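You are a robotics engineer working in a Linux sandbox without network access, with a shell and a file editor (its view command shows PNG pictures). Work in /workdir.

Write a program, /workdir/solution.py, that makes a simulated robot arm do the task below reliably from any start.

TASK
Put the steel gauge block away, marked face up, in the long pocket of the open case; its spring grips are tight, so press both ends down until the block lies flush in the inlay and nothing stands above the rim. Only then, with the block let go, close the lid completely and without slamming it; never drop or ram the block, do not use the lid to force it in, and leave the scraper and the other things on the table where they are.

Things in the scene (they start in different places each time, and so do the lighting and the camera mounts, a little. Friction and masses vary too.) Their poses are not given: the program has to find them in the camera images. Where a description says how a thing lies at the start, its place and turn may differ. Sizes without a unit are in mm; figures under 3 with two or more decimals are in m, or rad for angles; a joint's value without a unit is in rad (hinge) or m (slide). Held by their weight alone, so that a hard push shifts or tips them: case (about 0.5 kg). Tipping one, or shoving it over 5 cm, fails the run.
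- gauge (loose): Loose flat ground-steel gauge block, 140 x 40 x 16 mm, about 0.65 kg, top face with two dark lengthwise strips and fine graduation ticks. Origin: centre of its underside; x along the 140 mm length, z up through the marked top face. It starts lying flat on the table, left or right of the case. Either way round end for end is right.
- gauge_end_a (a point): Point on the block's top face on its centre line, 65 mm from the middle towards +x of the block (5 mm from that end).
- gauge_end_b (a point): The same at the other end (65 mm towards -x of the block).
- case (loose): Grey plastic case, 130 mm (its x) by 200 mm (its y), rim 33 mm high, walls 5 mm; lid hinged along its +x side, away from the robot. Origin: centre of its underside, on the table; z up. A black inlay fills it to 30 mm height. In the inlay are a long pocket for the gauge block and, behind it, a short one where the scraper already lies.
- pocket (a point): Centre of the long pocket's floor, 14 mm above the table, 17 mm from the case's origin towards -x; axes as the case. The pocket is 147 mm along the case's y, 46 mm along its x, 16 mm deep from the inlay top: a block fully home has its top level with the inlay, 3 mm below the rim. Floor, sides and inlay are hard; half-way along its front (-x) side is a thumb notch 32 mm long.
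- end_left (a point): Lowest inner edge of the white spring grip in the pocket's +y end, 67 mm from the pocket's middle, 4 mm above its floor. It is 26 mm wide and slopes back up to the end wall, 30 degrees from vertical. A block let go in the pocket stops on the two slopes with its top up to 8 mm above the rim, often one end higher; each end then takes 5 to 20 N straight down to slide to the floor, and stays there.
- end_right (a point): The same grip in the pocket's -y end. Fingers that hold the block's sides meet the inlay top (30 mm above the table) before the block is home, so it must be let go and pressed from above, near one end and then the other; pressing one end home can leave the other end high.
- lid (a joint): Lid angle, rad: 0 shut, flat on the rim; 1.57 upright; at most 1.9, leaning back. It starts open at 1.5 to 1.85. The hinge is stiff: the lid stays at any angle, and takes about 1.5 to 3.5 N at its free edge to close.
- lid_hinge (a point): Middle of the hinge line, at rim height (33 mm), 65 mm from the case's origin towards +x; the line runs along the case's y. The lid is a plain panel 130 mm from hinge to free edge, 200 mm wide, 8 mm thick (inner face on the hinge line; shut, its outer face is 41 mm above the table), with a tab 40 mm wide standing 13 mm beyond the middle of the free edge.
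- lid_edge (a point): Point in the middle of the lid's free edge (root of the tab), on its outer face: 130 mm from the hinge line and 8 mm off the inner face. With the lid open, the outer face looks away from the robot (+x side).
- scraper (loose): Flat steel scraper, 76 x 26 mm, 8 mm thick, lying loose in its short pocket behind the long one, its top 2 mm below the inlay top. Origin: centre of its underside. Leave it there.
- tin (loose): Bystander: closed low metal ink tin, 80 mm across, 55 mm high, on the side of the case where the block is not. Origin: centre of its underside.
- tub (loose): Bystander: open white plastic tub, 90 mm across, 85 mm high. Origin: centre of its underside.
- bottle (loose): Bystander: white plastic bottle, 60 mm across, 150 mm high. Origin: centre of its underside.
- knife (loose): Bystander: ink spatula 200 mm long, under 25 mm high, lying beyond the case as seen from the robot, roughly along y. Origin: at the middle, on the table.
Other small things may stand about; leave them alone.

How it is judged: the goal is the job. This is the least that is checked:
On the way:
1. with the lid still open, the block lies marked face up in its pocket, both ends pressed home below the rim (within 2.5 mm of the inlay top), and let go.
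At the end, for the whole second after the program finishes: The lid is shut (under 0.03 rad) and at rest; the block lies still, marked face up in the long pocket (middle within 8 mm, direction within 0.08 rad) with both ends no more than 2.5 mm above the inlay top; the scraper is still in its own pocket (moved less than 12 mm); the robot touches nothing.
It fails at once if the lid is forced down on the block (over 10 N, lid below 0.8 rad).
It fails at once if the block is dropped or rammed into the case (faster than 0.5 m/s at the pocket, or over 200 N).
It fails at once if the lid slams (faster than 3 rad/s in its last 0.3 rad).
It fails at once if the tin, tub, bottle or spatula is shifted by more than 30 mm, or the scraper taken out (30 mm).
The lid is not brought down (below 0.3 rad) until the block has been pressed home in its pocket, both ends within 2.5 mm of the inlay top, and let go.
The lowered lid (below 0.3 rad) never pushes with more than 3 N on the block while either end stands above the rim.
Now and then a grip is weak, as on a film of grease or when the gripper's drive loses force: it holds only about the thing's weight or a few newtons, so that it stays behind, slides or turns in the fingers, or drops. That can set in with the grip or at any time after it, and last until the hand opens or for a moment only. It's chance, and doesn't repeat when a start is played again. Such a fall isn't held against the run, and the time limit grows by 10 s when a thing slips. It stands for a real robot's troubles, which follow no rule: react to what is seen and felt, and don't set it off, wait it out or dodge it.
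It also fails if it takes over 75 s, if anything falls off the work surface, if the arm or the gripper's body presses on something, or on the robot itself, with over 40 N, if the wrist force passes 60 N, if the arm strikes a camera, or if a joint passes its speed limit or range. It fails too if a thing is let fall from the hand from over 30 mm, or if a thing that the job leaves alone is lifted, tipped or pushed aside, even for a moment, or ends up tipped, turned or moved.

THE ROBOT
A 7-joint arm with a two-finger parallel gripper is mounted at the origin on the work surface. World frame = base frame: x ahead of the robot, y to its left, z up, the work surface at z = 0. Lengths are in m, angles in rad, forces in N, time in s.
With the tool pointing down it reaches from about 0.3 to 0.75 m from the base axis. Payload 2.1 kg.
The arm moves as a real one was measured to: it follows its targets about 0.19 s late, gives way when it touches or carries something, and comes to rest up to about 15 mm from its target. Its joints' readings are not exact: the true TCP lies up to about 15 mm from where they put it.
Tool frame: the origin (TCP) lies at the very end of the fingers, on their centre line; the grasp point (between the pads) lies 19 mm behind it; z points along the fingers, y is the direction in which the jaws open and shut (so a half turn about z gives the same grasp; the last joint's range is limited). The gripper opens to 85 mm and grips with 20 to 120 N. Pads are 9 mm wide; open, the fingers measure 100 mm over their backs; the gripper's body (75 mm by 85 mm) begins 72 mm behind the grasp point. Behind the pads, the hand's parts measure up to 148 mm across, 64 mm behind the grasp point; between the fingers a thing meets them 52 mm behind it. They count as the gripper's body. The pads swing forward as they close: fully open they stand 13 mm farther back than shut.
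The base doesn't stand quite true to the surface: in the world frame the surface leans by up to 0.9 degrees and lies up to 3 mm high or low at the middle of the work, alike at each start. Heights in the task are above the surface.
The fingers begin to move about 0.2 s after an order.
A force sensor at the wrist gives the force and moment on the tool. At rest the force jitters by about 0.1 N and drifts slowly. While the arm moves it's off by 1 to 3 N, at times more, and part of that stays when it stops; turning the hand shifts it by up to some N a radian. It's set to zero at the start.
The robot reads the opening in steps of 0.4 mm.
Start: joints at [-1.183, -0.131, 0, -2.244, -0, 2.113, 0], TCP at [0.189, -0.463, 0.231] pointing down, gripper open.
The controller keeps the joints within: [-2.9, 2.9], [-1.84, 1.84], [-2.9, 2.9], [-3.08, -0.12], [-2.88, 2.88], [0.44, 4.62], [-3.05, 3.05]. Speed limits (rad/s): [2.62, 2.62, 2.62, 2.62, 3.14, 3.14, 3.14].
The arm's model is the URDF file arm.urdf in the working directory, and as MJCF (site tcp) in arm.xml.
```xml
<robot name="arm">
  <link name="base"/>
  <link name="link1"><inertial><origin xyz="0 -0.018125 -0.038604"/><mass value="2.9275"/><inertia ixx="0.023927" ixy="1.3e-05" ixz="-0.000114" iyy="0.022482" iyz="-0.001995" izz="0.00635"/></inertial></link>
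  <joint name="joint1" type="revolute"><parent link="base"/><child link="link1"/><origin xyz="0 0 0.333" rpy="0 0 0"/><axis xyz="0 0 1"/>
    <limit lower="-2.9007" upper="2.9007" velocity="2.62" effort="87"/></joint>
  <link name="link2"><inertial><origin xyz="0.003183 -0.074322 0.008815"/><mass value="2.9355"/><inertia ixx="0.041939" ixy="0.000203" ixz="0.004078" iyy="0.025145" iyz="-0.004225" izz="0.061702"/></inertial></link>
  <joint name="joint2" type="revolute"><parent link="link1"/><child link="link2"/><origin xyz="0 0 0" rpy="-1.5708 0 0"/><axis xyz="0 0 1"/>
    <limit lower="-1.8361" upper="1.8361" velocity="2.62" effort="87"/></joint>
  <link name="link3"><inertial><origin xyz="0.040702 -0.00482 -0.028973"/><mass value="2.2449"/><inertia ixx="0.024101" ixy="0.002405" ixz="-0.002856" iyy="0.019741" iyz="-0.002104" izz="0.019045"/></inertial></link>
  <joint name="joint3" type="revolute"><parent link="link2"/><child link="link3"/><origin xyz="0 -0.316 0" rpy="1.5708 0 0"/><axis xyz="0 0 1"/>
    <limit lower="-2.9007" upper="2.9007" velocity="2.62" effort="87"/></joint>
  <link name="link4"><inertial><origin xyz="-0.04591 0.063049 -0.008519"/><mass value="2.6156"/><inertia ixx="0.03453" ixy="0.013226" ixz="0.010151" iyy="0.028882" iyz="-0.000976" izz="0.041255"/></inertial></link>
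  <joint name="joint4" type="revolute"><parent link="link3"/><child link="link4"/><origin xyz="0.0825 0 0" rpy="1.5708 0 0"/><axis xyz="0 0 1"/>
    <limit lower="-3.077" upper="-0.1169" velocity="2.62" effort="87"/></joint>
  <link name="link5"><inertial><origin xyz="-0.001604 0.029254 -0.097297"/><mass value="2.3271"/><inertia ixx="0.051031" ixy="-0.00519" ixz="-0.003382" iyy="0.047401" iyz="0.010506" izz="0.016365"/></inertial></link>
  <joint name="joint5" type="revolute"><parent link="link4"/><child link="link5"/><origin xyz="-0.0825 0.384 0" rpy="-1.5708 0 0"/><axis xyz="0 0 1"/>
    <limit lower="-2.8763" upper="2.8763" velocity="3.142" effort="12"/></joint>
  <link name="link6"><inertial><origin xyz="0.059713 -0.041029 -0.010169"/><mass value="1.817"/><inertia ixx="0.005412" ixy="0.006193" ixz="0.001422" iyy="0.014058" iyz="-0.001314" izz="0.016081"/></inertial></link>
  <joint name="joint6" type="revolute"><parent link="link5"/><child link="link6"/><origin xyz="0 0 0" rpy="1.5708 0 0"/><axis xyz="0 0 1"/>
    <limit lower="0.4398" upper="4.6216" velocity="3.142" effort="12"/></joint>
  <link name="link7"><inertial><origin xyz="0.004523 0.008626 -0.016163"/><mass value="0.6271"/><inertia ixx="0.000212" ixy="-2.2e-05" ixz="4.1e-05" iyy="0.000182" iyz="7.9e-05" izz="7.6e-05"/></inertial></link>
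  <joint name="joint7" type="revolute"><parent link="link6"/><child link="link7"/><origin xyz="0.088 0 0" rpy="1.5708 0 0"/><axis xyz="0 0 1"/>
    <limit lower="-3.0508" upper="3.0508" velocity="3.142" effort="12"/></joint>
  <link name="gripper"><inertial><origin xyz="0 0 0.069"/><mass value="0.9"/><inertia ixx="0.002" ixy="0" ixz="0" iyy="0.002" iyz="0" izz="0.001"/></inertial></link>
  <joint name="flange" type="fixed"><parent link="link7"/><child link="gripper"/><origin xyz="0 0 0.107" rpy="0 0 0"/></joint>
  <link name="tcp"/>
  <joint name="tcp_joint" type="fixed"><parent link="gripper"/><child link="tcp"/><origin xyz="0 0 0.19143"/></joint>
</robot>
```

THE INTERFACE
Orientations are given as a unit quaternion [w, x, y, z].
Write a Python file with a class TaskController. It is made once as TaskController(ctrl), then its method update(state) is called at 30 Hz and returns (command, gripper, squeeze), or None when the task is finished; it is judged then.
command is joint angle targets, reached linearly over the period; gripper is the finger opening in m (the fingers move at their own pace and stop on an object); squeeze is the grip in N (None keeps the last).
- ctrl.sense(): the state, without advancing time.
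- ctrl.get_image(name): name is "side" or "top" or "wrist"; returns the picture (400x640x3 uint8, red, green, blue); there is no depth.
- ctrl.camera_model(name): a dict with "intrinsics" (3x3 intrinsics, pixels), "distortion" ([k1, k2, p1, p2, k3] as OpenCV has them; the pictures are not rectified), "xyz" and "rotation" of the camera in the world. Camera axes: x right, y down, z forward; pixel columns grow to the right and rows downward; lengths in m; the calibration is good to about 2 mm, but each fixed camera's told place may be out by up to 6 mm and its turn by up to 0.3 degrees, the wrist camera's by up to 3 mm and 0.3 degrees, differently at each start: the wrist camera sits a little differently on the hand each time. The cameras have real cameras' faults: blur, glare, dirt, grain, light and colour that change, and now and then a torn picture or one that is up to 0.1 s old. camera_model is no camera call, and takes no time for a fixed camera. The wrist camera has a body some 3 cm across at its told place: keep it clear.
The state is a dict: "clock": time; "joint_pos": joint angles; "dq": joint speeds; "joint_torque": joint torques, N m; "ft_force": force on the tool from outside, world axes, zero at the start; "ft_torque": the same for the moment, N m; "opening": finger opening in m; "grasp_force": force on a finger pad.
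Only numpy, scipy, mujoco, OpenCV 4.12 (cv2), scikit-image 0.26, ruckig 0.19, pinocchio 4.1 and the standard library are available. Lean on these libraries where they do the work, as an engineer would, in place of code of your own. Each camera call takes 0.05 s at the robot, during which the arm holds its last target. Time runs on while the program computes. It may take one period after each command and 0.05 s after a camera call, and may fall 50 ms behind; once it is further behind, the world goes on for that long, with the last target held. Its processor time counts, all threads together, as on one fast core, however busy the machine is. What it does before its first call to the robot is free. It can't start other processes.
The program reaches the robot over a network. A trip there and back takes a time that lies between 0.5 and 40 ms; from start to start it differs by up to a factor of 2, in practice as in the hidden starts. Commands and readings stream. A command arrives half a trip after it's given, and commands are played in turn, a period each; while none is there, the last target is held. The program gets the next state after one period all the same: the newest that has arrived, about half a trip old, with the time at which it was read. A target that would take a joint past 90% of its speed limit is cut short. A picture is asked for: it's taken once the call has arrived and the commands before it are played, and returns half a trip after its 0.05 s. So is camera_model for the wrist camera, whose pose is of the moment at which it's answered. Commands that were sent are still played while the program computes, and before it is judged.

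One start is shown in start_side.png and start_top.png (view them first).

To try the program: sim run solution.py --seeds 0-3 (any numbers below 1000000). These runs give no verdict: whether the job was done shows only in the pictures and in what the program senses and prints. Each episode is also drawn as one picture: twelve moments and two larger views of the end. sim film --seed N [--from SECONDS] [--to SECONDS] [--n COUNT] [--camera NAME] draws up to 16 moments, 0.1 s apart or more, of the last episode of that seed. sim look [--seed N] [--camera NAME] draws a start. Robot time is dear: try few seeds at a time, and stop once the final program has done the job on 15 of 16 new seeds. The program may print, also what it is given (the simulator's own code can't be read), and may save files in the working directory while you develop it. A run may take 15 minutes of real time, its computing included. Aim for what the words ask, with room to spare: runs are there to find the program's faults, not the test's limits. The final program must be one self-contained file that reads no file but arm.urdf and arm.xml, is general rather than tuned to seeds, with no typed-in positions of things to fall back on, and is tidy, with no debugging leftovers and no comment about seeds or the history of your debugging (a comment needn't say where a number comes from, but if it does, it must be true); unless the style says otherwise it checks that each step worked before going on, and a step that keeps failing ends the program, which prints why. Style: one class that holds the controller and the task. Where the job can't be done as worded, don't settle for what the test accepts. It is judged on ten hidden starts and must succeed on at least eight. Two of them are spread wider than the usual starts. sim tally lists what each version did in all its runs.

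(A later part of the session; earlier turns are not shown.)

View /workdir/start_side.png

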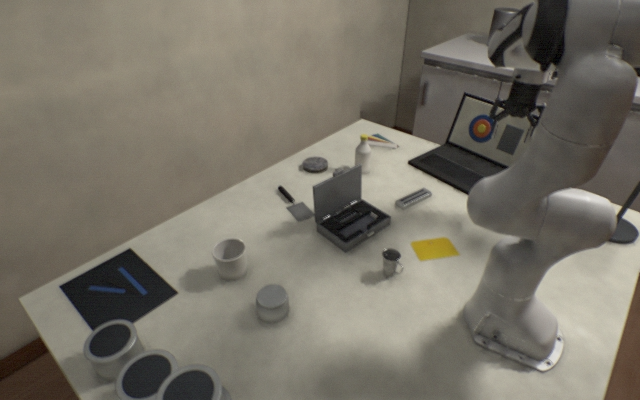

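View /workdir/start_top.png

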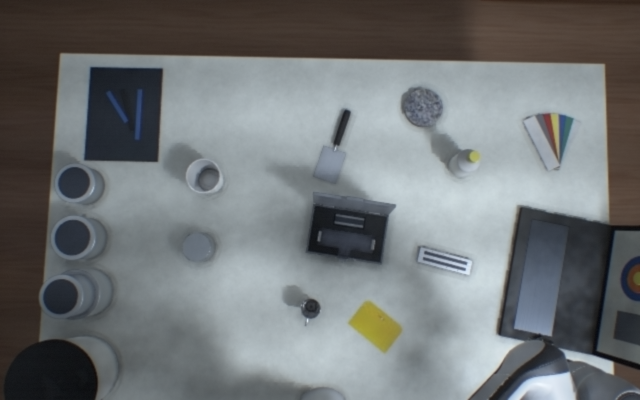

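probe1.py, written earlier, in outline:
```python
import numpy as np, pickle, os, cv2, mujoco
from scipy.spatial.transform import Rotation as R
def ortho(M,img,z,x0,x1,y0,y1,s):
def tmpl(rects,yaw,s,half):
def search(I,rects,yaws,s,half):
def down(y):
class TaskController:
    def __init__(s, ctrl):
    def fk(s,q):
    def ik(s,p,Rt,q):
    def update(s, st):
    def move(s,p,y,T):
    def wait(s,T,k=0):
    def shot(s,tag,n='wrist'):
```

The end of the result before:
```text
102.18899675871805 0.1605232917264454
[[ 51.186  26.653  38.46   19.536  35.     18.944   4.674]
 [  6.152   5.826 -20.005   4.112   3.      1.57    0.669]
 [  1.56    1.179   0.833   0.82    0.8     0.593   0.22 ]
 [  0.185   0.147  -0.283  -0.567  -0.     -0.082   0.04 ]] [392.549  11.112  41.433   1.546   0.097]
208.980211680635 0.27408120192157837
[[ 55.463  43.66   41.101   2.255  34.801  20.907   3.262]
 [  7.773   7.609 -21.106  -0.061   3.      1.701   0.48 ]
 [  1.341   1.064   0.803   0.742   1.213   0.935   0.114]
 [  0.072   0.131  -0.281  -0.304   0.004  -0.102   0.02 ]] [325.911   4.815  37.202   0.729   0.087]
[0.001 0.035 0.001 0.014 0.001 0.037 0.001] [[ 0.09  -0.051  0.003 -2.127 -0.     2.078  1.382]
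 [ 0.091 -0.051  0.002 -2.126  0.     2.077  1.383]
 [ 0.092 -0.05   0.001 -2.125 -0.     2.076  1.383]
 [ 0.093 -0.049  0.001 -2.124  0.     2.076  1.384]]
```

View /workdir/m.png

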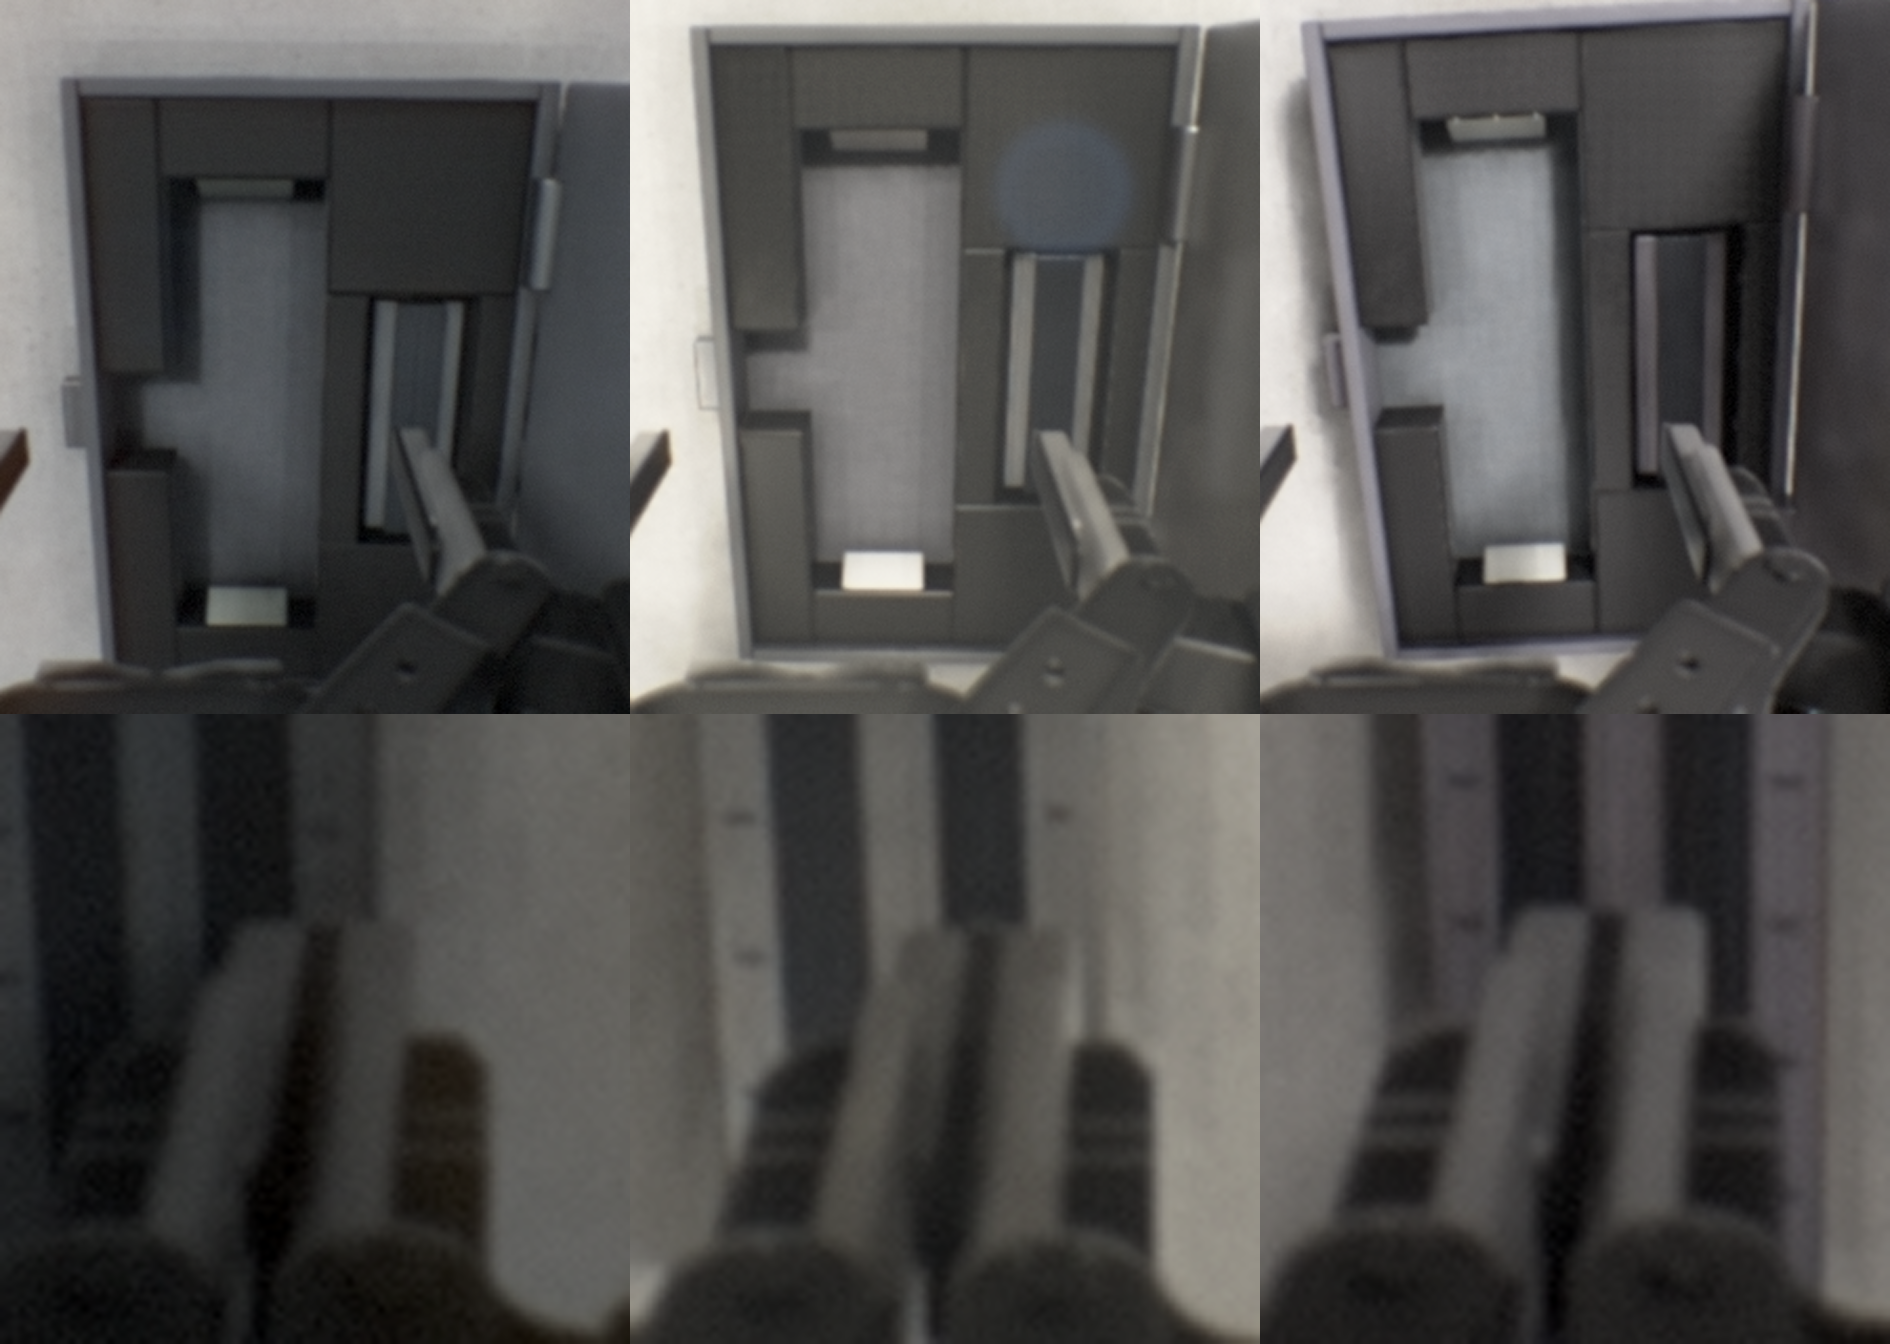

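```bash
cd /workdir; cat > plant.py <<'E'
import pickle,glob,numpy as np,mujoco
from scipy.optimize import least_squares
np.set_printoptions(precision=3,suppress=True,linewidth=200)
class Plant:
    def __init__(s,q,fr,off,visc=0):
        s.m=m=mujoco.MjModel.from_xml_path('arm.xml');s.d=mujoco.MjData(m);m.opt.gravity[:]=0;m.opt.timestep=1/300;m.dof_frictionloss[:]=fr;m.dof_solimp[:,:2]=.999,.9999;m.dof_solref[:,0]=.007
        s.d.qpos[:]=q;s.off=off;s.J=np.zeros((6,7));s.visc=visc;s.F=np.zeros(3)
        s.Kq=np.array([40,30,50,25,35,25,10.]);s.Dq=np.array([4,6,5,5,3,2,1.]);s.Kx=np.repeat([400,15.],3);s.Dx=np.repeat([37,2.],3)
    def step(s,c):
        m,d,J=s.m,s.d,s.J;mujoco.mj_step1(m,d);mujoco.mj_jac(m,d,J[:3],J[3:],d.xpos[-1],m.nbody-1);e=c-d.qpos
        d.qfrc_applied[:]=s.Kq*e-(s.Dq+s.visc)*d.qvel+J.T@(s.Kx*(J@e)-s.Dx*(J@d.qvel))-s.off+d.qfrc_bias+J[:3].T@s.F;mujoco.mj_step2(m,d)
if __name__=='__main__':
  for f in sorted(glob.glob('data/p1*')):
    log,sh=pickle.load(open(f,'rb'));log=[l for l in log if l['tag'] not in('touch','up')][1:]
    t=np.array([l['clock'] for l in log]);q=np.array([l['joint_pos'] for l in log]);c=np.array([l['cmd'] for l in log])
    def res(x):
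        P=Plant(q[0],abs(x[:7]),x[7:14],x[15:22]);T=np.arange(t[0],t[-1]+.01,1/300);C=np.stack([np.interp(T-x[14],t,c[:,j]) for j in range(7)],1);Q=[]
        for cc in C: Q.append(P.d.qpos.copy());P.step(cc)
        Q=np.array(Q);return np.r_[(np.stack([np.interp(t,T,Q[:,j]) for j in range(7)],1)-q).ravel()*1000,(x-x0)*3]
    x0=np.r_[1.3,1.2,.8,1,.8,.6,.3,np.zeros(7)+.01,.08,np.zeros(7)+.01]
    s=least_squares(res,x0,diff_step=1e-2,max_nfev=10);x=s.x
    print(x[:7],x[7:14],x[14],x[15:],s.fun[:-22].reshape(-1,7).std(0),sep='\n');print()
E
time python plant.py
```

```text
[1.557 1.184 0.641 0.738 0.8   0.794 0.33 ]
[-0.594 -0.071  0.055 -0.563  0.082 -0.086  0.058]
0.10051344612131688
[ 2.147  1.491 -2.18   0.696  0.01   0.142  0.351]
[1.014 2.585 1.167 2.135 0.032 1.368 1.057]

[0.781 1.145 0.579 0.804 0.8   0.777 0.361]
[-0.094 -0.052 -0.288 -0.6   -0.065 -0.069  0.055]
0.10199192463694678
[ 2.     1.607 -0.72   0.333  0.01   0.095  0.366]
[0.907 2.474 1.142 1.955 0.023 2.039 1.425]

[0.75  1.153 0.632 0.797 0.8   0.802 0.36 ]
[-0.231  0.033 -0.373 -0.601 -0.003 -0.085  0.059]
0.10338503047509784
[ 2.044  1.377 -0.063  0.087  0.01   0.088  0.31 ]
[0.522 1.75  0.741 1.411 0.025 0.656 0.289]


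real	0m38.143s
user	0m43.345s
sys	0m0.084s
```

```bash
cd /workdir; cat > tune.py <<'E'
import numpy as np,mujoco,itertools
from plant import Plant
from probe1 import TaskController as T,down
from scipy.spatial.transform import Rotation as R
np.set_printoptions(precision=2,suppress=True,linewidth=200)
FR=np.array([.8,1.15,.6,.8,.8,.8,.36]);OFF=np.array([-.15,0,-.3,-.6,0,-.08,.06])
def trial(P,KI,fc,e0,seed,lagm=.1,show=False):
    rng=np.random.default_rng(seed);k=T(None);q=np.array([-1.183,-.131,0,-2.244,0,2.113,0]);pl=Plant(q,FR*rng.uniform(.75,1.25,7),OFF+FR*rng.normal(0,.2,7),np.array([2,1.4,0,.3,0,.1,.3]))
    p,_=k.fk(q);y=-1.183;refs=[];marks=[]
    for g,yy,TT in[((.55,0,.22),-1.4,1.8),((.55,0,.12),-1.4,.8),((.553,.002,.1),-1.39,.5),((.45,.35,.2),.9,1.8),((.45,.35,.05),.9,1),((.448,.352,.05),.91,.4),((.448,.352,.01),.91,1.3)]:
        n=int(TT*30);g=np.array(g)
        for i in range(1,n+1):
            t=i/n;u=t**3*(10-15*t+6*t*t);q=k.ik(p+(g-p)*u,down(y+(yy-y)*u),q);refs.append(q)
        p,y=g,yy;marks.append(len(refs));refs+=[q]*30
    refs=np.array([refs[0]]*5+refs);I=np.zeros(7);cm=[refs[0]]*5;err=[];J=np.zeros((6,7));M=np.zeros(7);lag=rng.uniform(.085,.12)*30
    for i in range(5,len(refs)):
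        r=refs[i];v=(r-refs[i-1])*30;a=(r-2*refs[i-1]+refs[i-2])*900
        k.d.qpos[:]=r;mujoco.mj_forward(k.m,k.d);mujoco.mj_jac(k.m,k.d,J[:3],J[3:],k.d.xpos[-1],k.m.nbody-1);mujoco.mj_mulM(k.m,k.d,M,a)
        K=np.diag(pl.Kq)+J.T@(pl.Kx[:,None]*J);D=np.diag(pl.Dq+[2,1.4,0,.3,0,.1,.3])+J.T@(pl.Dx[:,None]*J)
        qm=pl.d.qpos.copy();e=refs[i-3]-qm
        I+=KI/30*(K@np.clip(e,-.01,.01))
        tau=D@(v+.5*a/30)+M+OFF+fc*FR*np.tanh(v/.01+e/e0)+I
        cm.append(r+np.linalg.solve(K,tau)+P*e)
        A,B=k.fk(qm),k.fk(refs[i-3]);err.append([np.linalg.norm(A[0]-B[0])*1e3,R.from_matrix(A[1]@B[1].T).magnitude()*1e3])
        for s in range(10):
            x=i+s/10-lag;j=int(x);pl.step(cm[j]+(cm[j+1]-cm[j])*(x-j))
    err=np.array(err);m=np.array(marks)
    return np.r_[err.max(0),err[m+6].mean(0),err[m+15].mean(0),err[m+28].mean(0),err[-60:-30].mean(0)]
for P,KI,fc,e0 in itertools.product((0,.5),(0,1,2.5),(.6,.85),(.001,.003)):
    print(P,KI,fc,e0,np.mean([trial(P,KI,fc,e0,s) for s in range(4)],0))
E
time python tune.py
```

```text
0 0 0.6 0.001 [ 5.65 24.04  2.12  9.03  1.85  9.09  1.84  9.06  2.02  8.79]
0 0 0.6 0.003 [ 5.62 24.04  2.09  9.18  1.92  9.22  1.92  9.2   1.94  8.83]
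0 0 0.85 0.001 [ 4.6  18.63  1.56  5.02  1.24  4.84  1.23  4.82  1.08  4.21]
0 0 0.85 0.003 [ 4.63 18.67  1.68  5.25  1.53  5.18  1.53  5.16  1.17  4.38]
0 1 0.6 0.001 [ 5.76 19.38  1.72  7.76  1.63  6.83  1.4   5.    1.46  2.49]
0 1 0.6 0.003 [ 5.65 19.85  1.82  8.23  1.8   7.33  1.59  5.62  2.1   3.65]
0 1 0.85 0.001 [ 4.19 13.83  1.43  3.55  0.91  3.26  0.76  2.66  0.73  1.51]
0 1 0.85 0.003 [ 4.3  14.1   1.61  4.47  1.24  4.24  1.09  3.61  1.3   3.74]
0 2.5 0.6 0.001 [ 6.81 18.21  1.9   5.68  1.21  3.63  0.8   1.71  1.72  2.27]
0 2.5 0.6 0.003 [ 7.11 19.42  2.08  6.19  1.44  4.6   0.77  2.86  2.44  3.78]
0 2.5 0.85 0.001 [ 4.79 12.18  1.52  3.63  0.71  2.2   0.58  1.27  1.09  1.96]
0 2.5 0.85 0.003 [ 5.15 14.02  1.65  4.07  1.07  3.32  0.79  2.37  1.79  3.74]
0.5 0 0.6 0.001 [ 4.37 16.48  1.61  5.96  1.23  6.01  1.21  5.95  1.38  5.72]
0.5 0 0.6 0.003 [ 4.38 16.46  1.59  6.09  1.32  6.18  1.31  6.17  1.31  5.7 ]
0.5 0 0.85 0.001 [ 3.61 12.92  1.3   3.68  0.94  3.43  0.83  3.28  0.79  2.79]
0.5 0 0.85 0.003 [ 3.66 13.04  1.33  3.79  1.08  3.63  1.08  3.61  0.89  2.65]
0.5 1 0.6 0.001 [ 4.65 13.44  1.23  4.39  0.95  4.3   0.74  3.35  0.46  1.48]
0.5 1 0.6 0.003 [ 4.63 13.68  1.29  4.89  1.08  4.74  0.92  3.96  1.01  2.19]
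0.5 1 0.85 0.001 [ 3.98 10.04  1.21  2.69  0.83  2.6   0.58  2.    0.62  0.87]
0.5 1 0.85 0.003 [ 3.93 10.05  1.26  3.21  0.96  3.33  0.87  3.06  0.86  2.31]
0.5 2.5 0.6 0.001 [ 5.02 12.58  1.37  3.08  1.03  2.91  0.76  1.91  1.23  1.87]
0.5 2.5 0.6 0.003 [ 5.55 13.2   1.41  3.56  1.09  3.45  0.84  2.61  1.16  2.73]
0.5 2.5 0.85 0.001 [4.52 8.16 1.38 2.92 0.95 2.32 0.52 1.25 0.84 1.42]
0.5 2.5 0.85 0.003 [4.37 9.14 1.5  3.17 0.92 2.73 0.79 2.28 0.92 2.48]

real	0m17.703s
user	0m18.039s
sys	0m0.156s
```

```bash
cd /workdir; cat > vis.py <<'E'
import pickle,glob,numpy as np,cv2,time
from scipy.spatial.transform import Rotation
from scipy.optimize import least_squares
from scipy.ndimage import gaussian_filter1d
np.set_printoptions(precision=2,suppress=True,linewidth=200)
def view(sh):
    m=sh['model'];g=np.log(sh['img'].astype(np.float32).mean(2)+6)
    return dict(img=g,K=m['intrinsics'],dist=m['distortion'],p=m['xyz'],R=Rotation.from_quat(m['rotation'],scalar_first=True).as_matrix())
def project(v,P):
    c=(P-v['p'])@v['R'];u=c[...,:2]/c[...,2:];r=(u*u).sum(-1,keepdims=True);k=v['dist']
    return u*(1+r*(k[0]+r*(k[1]+r*k[4])))*np.diag(v['K'])[:2]+v['K'][:2,2]
def pose(x,y,z,yaw):
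    T=np.eye(4);T[:3,:3]=Rotation.from_euler('z',yaw).as_matrix();T[:3,3]=x,y,z;return T
def moved(T,d):
    D=np.eye(4);D[:3,:3]=Rotation.from_rotvec(d[3:]).as_matrix();D[:3,3]=d[:3];return T@D
def app(T,P): return P@T[:3,:3].T+T[:3,3]
# x0,y0,x1,y1,z,polarity(+1: brighter on the +normal side; normal = +x for lines along y, +y for along x)
CASE=[(-65,-96,-65,-22,33,0),(-65,22,-65,96,33,0),(-60,-92,-60,-20,32,-1),(-60,20,-60,92,32,-1),(60,-92,60,92,32,1),
 (-60,100,55,100,33,0),(-60,-100,55,-100,33,0),(-57,95,55,95,33,1),(-57,-95,55,-95,33,-1),
 (-28,67,-6,67,18,1),(-28,-67,-6,-67,18,-1),(-28,73.5,-6,73.5,29.3,-1),(-28,-73.5,-6,-73.5,29.3,1),
 (-30,69,-30,72,24,1),(-4,69,-4,72,24,-1),(-30,-72,-30,-69,24,1),(-4,-72,-4,-69,24,-1),
 (6,-65,6,65,30,0),(-40,-65,-40,-20,30,0),(-40,20,-40,65,30,0)]
BLOCK=[(-66,20,66,20,16,0),(-66,-20,66,-20,16,0),(70,-17,70,17,16,0),(-70,-17,-70,17,16,0)]
for s in(1,-1):
    BLOCK+=[(-53,11*s,53,11*s,16,s),(-53,3.5*s,53,3.5*s,16,-s),(56*s,5,56*s,9.5,16,s),(56*s,-9.5,56*s,-5,16,s)]
def samples(E):
    P=[];N=[];pol=[];ids=[]
    for k,(x0,y0,x1,y1,z,s) in enumerate(E):
        n=max(3,int(np.hypot(x1-x0,y1-y0)/4))
        P.append(np.linspace((x0,y0,z),(x1,y1,z),n)/1e3);N+=[(1,0,0) if x0==x1 else (0,1,0)]*n;pol+=[s]*n;ids+=[k]*n
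    return np.vstack(P),np.array(N,float),np.array(pol),np.array(ids)
def profiles(v,T,P,N,pol,reach):
    u=project(v,app(T,P));t=project(v,app(T,P+1e-3*np.cross(N,[0,0,1])))-u;t/=np.linalg.norm(t,axis=1)[:,None]
    n=np.c_[t[:,1],-t[:,0]];n*=np.sign(((project(v,app(T,P+1e-3*N))-u)*n).sum(1))[:,None]
    s=np.arange(-reach-.5,reach+.6,.5)
    I=np.mean([cv2.remap(v['img'],(u[:,None]+k*t[:,None]+s[:,None]*n[:,None]).astype(np.float32),None,cv2.INTER_CUBIC,borderMode=cv2.BORDER_REPLICATE) for k in(-1.5,0,1.5)],0)
    g=gaussian_filter1d(I[:,2:]-I[:,:-2],1.2,axis=1);g=np.where(pol[:,None]==0,abs(g),g*pol[:,None])
    A=np.stack([((project(v,app(moved(T,d),P))-u)*n).sum(1)/1e-4 for d in np.eye(6)*1e-4],1)
    return u,n,g,A
def fit(v,T,E,span=(.024,.024,.018,.07),dbg=False):
    P,N,pol,ids=samples(E);T0=T
    u=project(v,app(T,P));ok=(u[:,1]>4)&(u[:,1]<370)&~((u[:,1]>250)&((u[:,0]<215)|(u[:,0]>368)))
    P,N,pol,ids=P[ok],N[ok],pol[ok],ids[ok]
    for sp,cnt,blur in((np.array(span),(17,17,7,7),3),(np.array([.005,.005,.006,.024]),(11,11,7,7),1)):
        u,n,g,A=profiles(v,T,P,N,pol,60)
        S=gaussian_filter1d(np.tanh(np.maximum(g,0)/.08)*np.where(pol==0,.5,1)[:,None],blur,axis=1).astype(np.float32)
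        G=np.stack(np.meshgrid(*[np.linspace(-a,a,c) for a,c in zip(sp,cnt)]),-1).reshape(-1,4).astype(np.float32)
        k=np.clip((G@A[:,[0,1,2,5]].T.astype(np.float32)*2+120.5).astype(np.int32),0,240)
        b=G[S.ravel()[k+np.arange(len(P))*241].sum(1).argmax()];T=moved(T,np.r_[b[:3],0,0,b[3]])
    for reach in(3,3,2,2):
        u,n,g,A=profiles(v,T,P,N,pol,reach);s=np.arange(-reach,reach+.1,.5)
        k=np.clip((g*np.exp(-.5*(s/reach)**2)).argmax(1),1,len(s)-2);i=np.arange(len(k));a,b,c=g[i,k-1],g[i,k],g[i,k+1]
        good=(b>.015)&(2*b>a+c+1e-4);d=s[k]+np.clip(.25*(c-a)/np.maximum(2*b-a-c,1e-4),-.5,.5);w=good*np.tanh(np.maximum(b,0)/.08)
        tilt=Rotation.from_matrix(T0[:3,:3].T@T[:3,:3]).as_rotvec()[:2]
        x=np.zeros(6)
        for _ in range(6):
            W=w/(1+((d-A@x)/.6)**2);H=A.T@(W[:,None]*A);H[[3,4],[3,4]]+=1/.015**2;r=A.T@(W*d);r[3:5]-=tilt/.015**2;x=np.linalg.solve(H+np.eye(6)*1e2,r)
        T=moved(T,x)
    r=d-A@x
    if dbg: print('   ',' '.join('%5.1f'%np.median(r[(ids==k)&good]) if ((ids==k)&good).any() else '    -' for k in range(len(E))))
    return T,np.mean(good&(abs(r)<1)),project(v,app(T,P))
if __name__=='__main__':
  rows=[]
  for f in sorted(glob.glob('data/p1*')):
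    log,sh=pickle.load(open(f,'rb'));cs,bl=sh[0]['cs'],sh[0]['bl'];row=[];print(cs*1000,bl*1000)
    for i in(2,3,4,6,7):
        v=view(sh[i]);o,E=(cs,CASE) if i<6 else(bl,BLOCK);t=time.time()
        T,q,u=fit(v,pose(o[0],o[1],0,o[2]),E,dbg=True);print(i,T[:3,3]*1e3,Rotation.from_matrix(T[:3,:3]).as_euler('xyz')*1e3,round(q,2),round(time.time()-t,2))
        X,Y=np.meshgrid(np.arange(-.08,.08,.00025),np.arange(-.11,.11,.00025)) if i<6 else np.meshgrid(np.arange(-.08,.08,.00025),np.arange(-.03,.03,.00025))
        if i in(3,7): row.append(cv2.remap(sh[i]['img'],project(v,app(T,np.dstack([X,Y,X*0+(.03 if i<6 else .016)]))).astype(np.float32),None,cv2.INTER_CUBIC))
    rows.append(np.vstack(row))
  cv2.imwrite('m.png',np.hstack(rows)[...,::-1])
E
python vis.py
```

View /workdir/m.png

```text
[546.  54. 280.] [482.5 382.5 392.7]
      0.5   0.6  -0.2  -0.2  -0.0  -0.2  -0.4   0.1   0.4  -0.1  -0.2   0.9  -0.6  -0.3   0.4  -1.5   1.0   0.1  -0.8  -1.0
2 [560.26  29.97   1.07] [ -9.32 -11.01 262.75] 0.91 0.09
      0.7   1.0  -0.4  -0.2  -0.0  -0.3   0.0   0.3   0.2  -0.4  -0.3  -0.0  -0.2  -0.7   1.5  -1.5   1.4   0.2  -1.1  -1.1
3 [556.74  34.15   1.2 ] [ -6.96 -14.25 269.1 ] 0.88 0.05
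      1.3   1.4  -0.2  -0.1   0.0  -0.4  -0.6   0.4   1.2  -0.1  -0.1  -0.8   0.2  -1.2   1.5  -1.0   1.5   0.1  -1.5  -1.4
4 [557.14  36.     0.34] [ -9.33  -3.36 268.76] 0.65 0.05
      0.0   1.7  -0.8   0.3   1.1  -0.0   1.2   0.5  -1.4  -0.6  -1.0  -0.4
6 [498.14 368.53  11.95] [  0.03   6.99 387.25] 0.6 0.03
     -0.4  -1.0   0.3   1.5   2.0   0.6  -2.1  -2.1  -0.4   0.3  -0.3  -0.2
7 [495.79 370.22  14.83] [-11.68   7.   389.36] 0.67 0.03
[ 554.   62. -245.] [ 495.   -312.5  2984.51]
      0.1   0.2  -0.4  -0.3   0.2  -0.7  -1.0   0.5   0.1  -0.6  -0.2   1.0  -1.3  -0.4   0.4  -0.7   0.7  -0.3   1.2   1.0
2 [563.26  47.76  -0.3 ] [   4.15   -9.58 -256.57] 0.82 0.05
      0.6   0.5  -0.3  -0.4   0.2  -1.0  -0.2   0.5   0.7  -0.9  -0.2   0.8  -0.2  -0.8   0.5  -0.7   1.0  -0.3  -1.4   2.0
3 [559.56  51.85   0.82] [   3.83  -20.14 -251.2 ] 0.89 0.05
      1.1   1.2  -0.2  -0.0   0.5  -0.4  -0.1   0.7   0.5  -0.4  -0.3  -0.5  -0.1  -0.2   0.8  -0.5   1.5  -0.5  -1.5  -0.6
4 [559.99  53.59  -0.03] [   6.56  -27.68 -250.98] 0.78 0.05
     -1.5   0.6  -0.4   1.5   2.0   1.0   0.6   0.4  -0.4  -0.1  -0.4  -0.2
6 [ 488.37 -322.63    2.31] [  -1.29    2.76 2996.84] 0.54 0.03
     -1.8   1.8  -1.1   3.0   0.8   0.0   0.6   0.3  -0.3  -0.2     -     -
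7 [ 488.7  -320.22   11.04] [   2.41   -0.27 3001.54] 0.58 0.03
[ 570. -106.    0.] [ 482.5  -347.5  1492.26]
      0.1   0.0   0.0   0.1  -0.0  -0.1   0.0   0.2   0.1  -0.2  -0.4   0.9  -1.2  -0.8   0.8  -1.0   0.7   0.9   0.1  -0.3
2 [ 578.85 -115.88   -1.33] [-15.48  -8.72  42.2 ] 0.9 0.06
      0.2   0.0  -0.0   0.1   0.0  -0.2  -0.3   0.2   0.6  -0.4  -0.4  -0.1  -0.6  -1.0   1.3  -1.5   0.8  -0.8   0.2  -0.2
3 [ 576.72 -110.92   -0.7 ] [-20.38 -11.05  49.91] 0.88 0.05
      0.2  -0.1   0.0   0.4  -0.0  -0.2   0.0   0.3   0.0  -0.6  -0.6   0.2  -0.4  -1.5   1.3  -1.5   1.0  -2.0   0.0  -0.2
4 [ 578.13 -109.26   -1.61] [-17.73 -10.59  49.2 ] 0.79 0.04
     -2.0   0.5  -0.6  -0.3   0.3   0.2   0.4   0.5  -1.2  -0.4   2.0   2.0
6 [ 483.92 -354.68   11.39] [   2.02   10.72 1487.35] 0.68 0.03
     -2.1   0.2  -0.1   2.0   0.9   0.2  -0.0   0.1  -2.0  -0.9   0.0  -0.4
7 [ 485.53 -353.68    2.23] [   0.76    1.8  1486.64] 0.64 0.03
```

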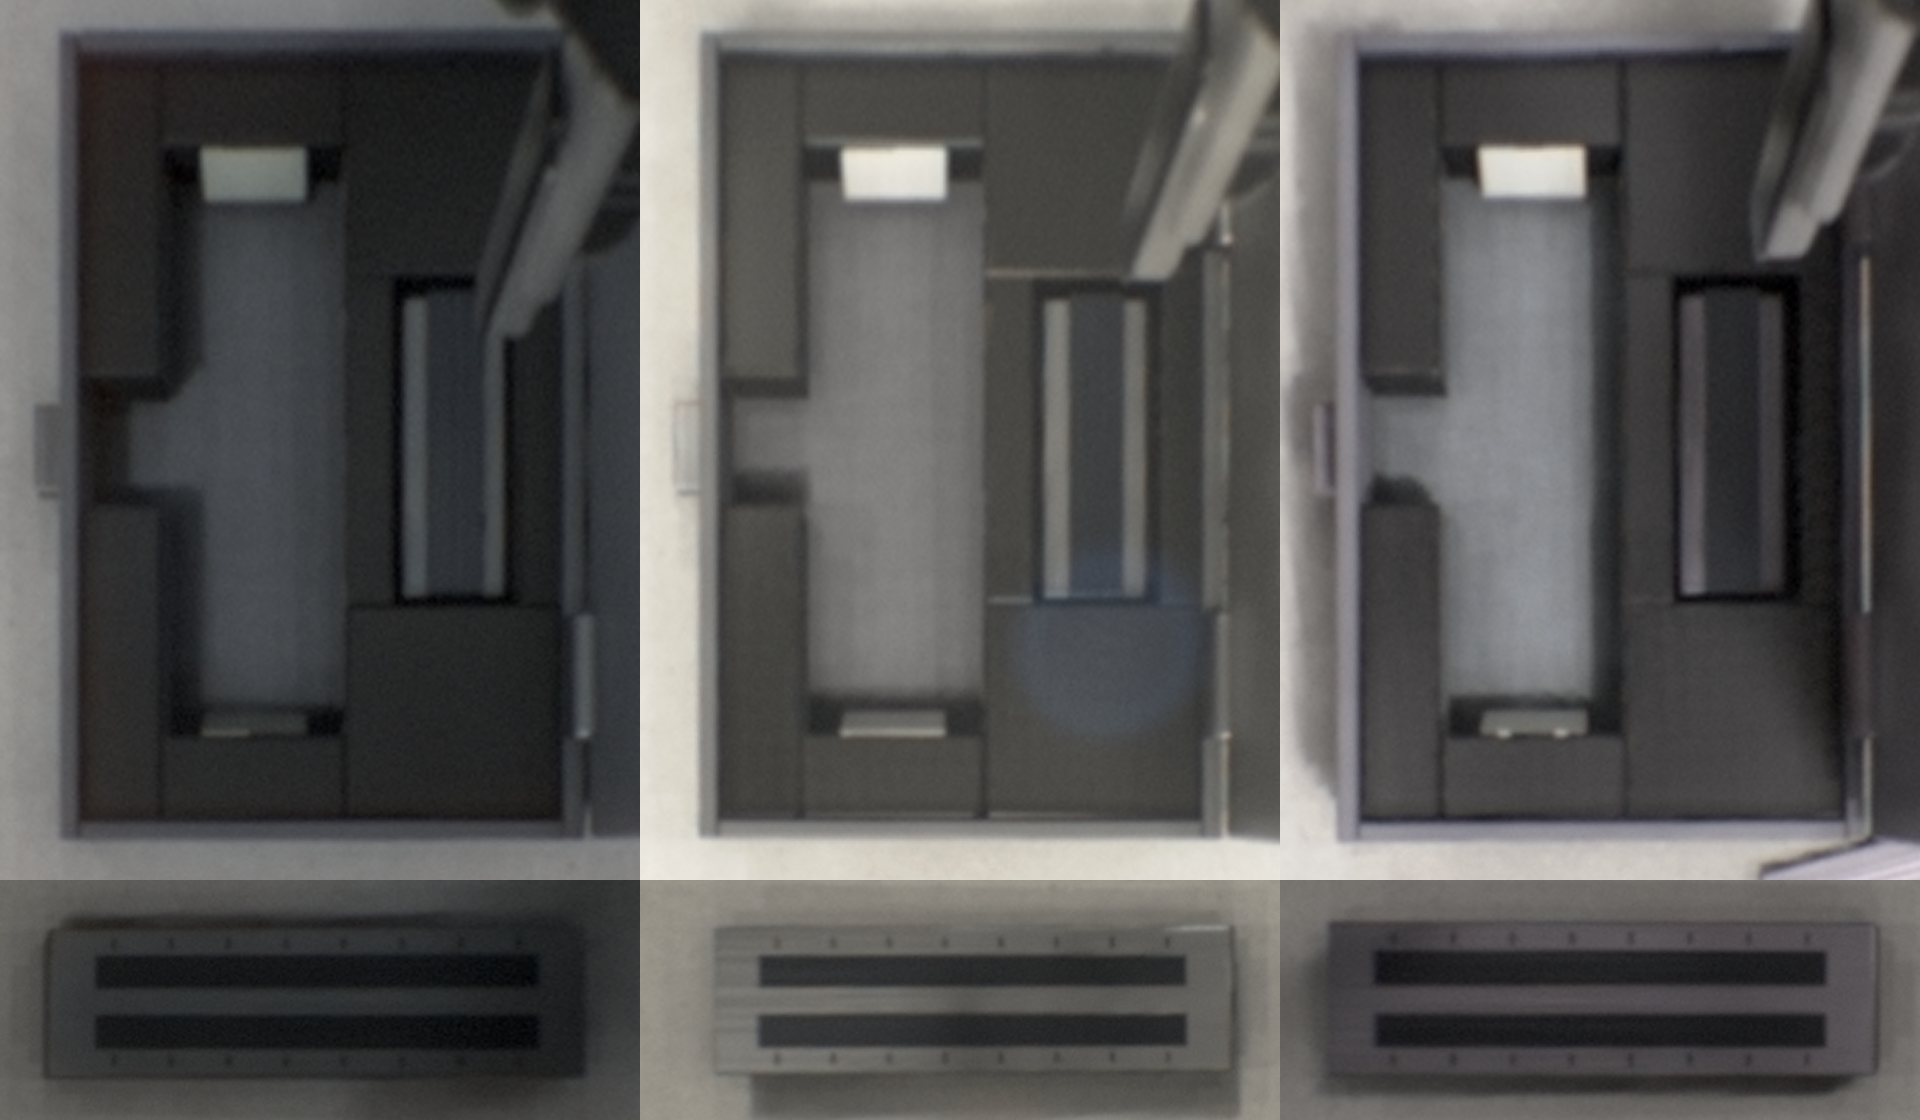

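```bash
cd /workdir; python - <<'E'
s=open('vis.py').read()
s=s.replace("g=np.log(sh['img'].astype(np.float32).mean(2)+6)","g=sh['img'].astype(np.float32).mean(2)")
s=s.replace("g=gaussian_filter1d(I[:,2:]-I[:,:-2],1.2,axis=1);","g=gaussian_filter1d(I[:,2:]-I[:,:-2],1.2,axis=1)/(gaussian_filter1d(I[:,1:-1],12,axis=1)+6);")
s=s.replace("(-53,11*s,53,11*s,16,s),(-53,3.5*s,53,3.5*s,16,-s),(56*s,5,56*s,9.5,16,s),(56*s,-9.5,56*s,-5,16,s)","(-55,12*s,55,12*s,16,s),(-55,4*s,55,4*s,16,-s),(58*s,6,58*s,10,16,s),(58*s,-10,58*s,-6,16,s)")
s=s.replace("(6,-65,6,65,30,0),(-40,-65,-40,-20,30,0),(-40,20,-40,65,30,0)]","(18.5,-36,18.5,36,30,-1),(47.5,-36,47.5,36,30,1),(22,40,44,40,30,1),(22,-40,44,-40,30,-1)]").replace('.015**2','.04**2')
open('vis.py','w').write(s)
E
python vis.py
```

```text
[546.  54. 280.] [482.5 382.5 392.7]
      0.4   0.5  -0.5  -0.4  -0.0  -0.3  -0.2   0.1   0.3  -0.1  -0.3   0.6  -0.1  -0.1   0.3  -0.4   0.4  -1.0   1.3   1.4  -0.9
2 [560.6   30.12   1.57] [-14.71 -25.19 264.05] 0.85 0.1
      0.7   1.0  -0.5  -0.3   0.1  -0.3   0.1   0.3   0.0  -0.5  -0.5  -0.2   0.2  -0.2   1.0  -0.4   0.6  -0.7   1.1   2.0  -1.0
3 [556.85  34.36   1.72] [ -7.85 -23.76 269.66] 0.87 0.05
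      1.1   1.3  -0.4  -0.3  -0.0  -0.4  -0.1   0.3   1.8  -0.3  -0.4  -1.2   0.5   0.1   2.0   0.1   1.1  -0.2   0.5   1.9  -0.1
4 [557.9   36.26   1.01] [-13.26 -52.6  270.87] 0.73 0.05
      0.1   1.3   0.1  -0.2   0.0  -1.0  -0.2  -0.6  -0.5   0.1   1.3   2.0
6 [498.39 368.67  10.54] [  7.04  13.25 387.33] 0.78 0.03
     -0.0   2.0   0.2  -1.6   0.2  -1.1  -0.6  -0.4  -0.3   0.6   0.7   0.9
7 [497.96 370.44   8.55] [-14.74  20.52 385.3 ] 0.74 0.04
[ 554.   62. -245.] [ 495.   -312.5  2984.51]
      0.2   0.4  -0.4  -0.3   0.1  -0.7  -0.8   0.4   0.3  -0.4  -0.3   0.6  -0.6  -0.0   0.2  -0.2   0.4  -1.0   2.0   1.9  -0.4
2 [563.5   47.92   0.93] [   4.44  -21.77 -256.47] 0.79 0.05
      0.5   0.7  -0.5  -0.4   0.2  -1.0  -0.2   0.3   0.5  -0.8  -0.5   0.4   0.1  -0.4   0.4  -0.3   0.5  -1.0   2.0   2.0  -0.5
3 [559.72  52.05   1.41] [   5.12  -25.4  -249.95] 0.79 0.05
      0.5   1.1  -0.8  -0.3   0.2  -0.4  -0.1   0.9   0.3  -0.2  -0.5  -0.5   0.1   0.0   0.4  -0.4   0.5  -1.3   2.0   2.0  -0.5
4 [560.19  53.69   0.29] [   9.59  -25.69 -249.15] 0.77 0.05
     -0.7   0.8   0.0  -0.3   0.9  -0.1   0.3  -0.1  -0.3   0.2  -0.1   0.1
6 [ 491.25 -324.03   -7.72] [ -13.94   39.65 3002.59] 0.82 0.04
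     -1.8  -0.2   0.2  -0.6   0.5  -0.7  -2.0  -2.0  -0.1   0.5  -0.0   0.4
7 [ 489.6  -322.08   -1.61] [   9.58   -4.44 3001.  ] 0.78 0.03
[ 570. -106.    0.] [ 482.5  -347.5  1492.26]
      0.4   0.2  -0.1  -0.1   0.1  -0.3   0.3   0.2   0.0  -0.2  -0.5   0.5  -0.5  -0.5   0.5  -0.4   0.3  -1.0   2.0   1.0  -1.0
2 [ 579.14 -115.82   -0.71] [-21.84 -22.96  42.76] 0.9 0.05
      0.5   0.3  -0.1  -0.1   0.1  -0.4  -0.2   0.3   0.2  -0.4  -0.5  -0.5  -0.1  -0.6   1.0  -0.7   0.3  -0.8   2.0   0.9  -1.2
3 [ 576.88 -110.75   -0.05] [-21.42 -21.59  49.39] 0.85 0.05
      0.6   0.2  -0.1  -0.0   0.2  -0.5   0.2   0.3  -0.0  -0.6  -0.7  -0.2   0.2  -0.9   0.6  -0.6   0.5  -1.2   1.1   1.2  -1.5
4 [ 578.21 -109.09   -1.07] [-17.44 -16.96  48.08] 0.82 0.05
     -0.7  -0.1  -0.1   0.2   0.6   0.0  -0.1   0.1  -0.2   0.9  -0.1  -0.1
6 [ 483.97 -357.32   -1.46] [ -24.37   -7.7  1487.36] 0.94 0.03
     -0.6  -0.0   0.6  -0.5   1.0   0.1  -0.3  -0.1  -0.4   1.0   0.1   0.1
7 [ 485.84 -356.5    -3.99] [ -20.18    8.96 1486.62] 0.84 0.03
```

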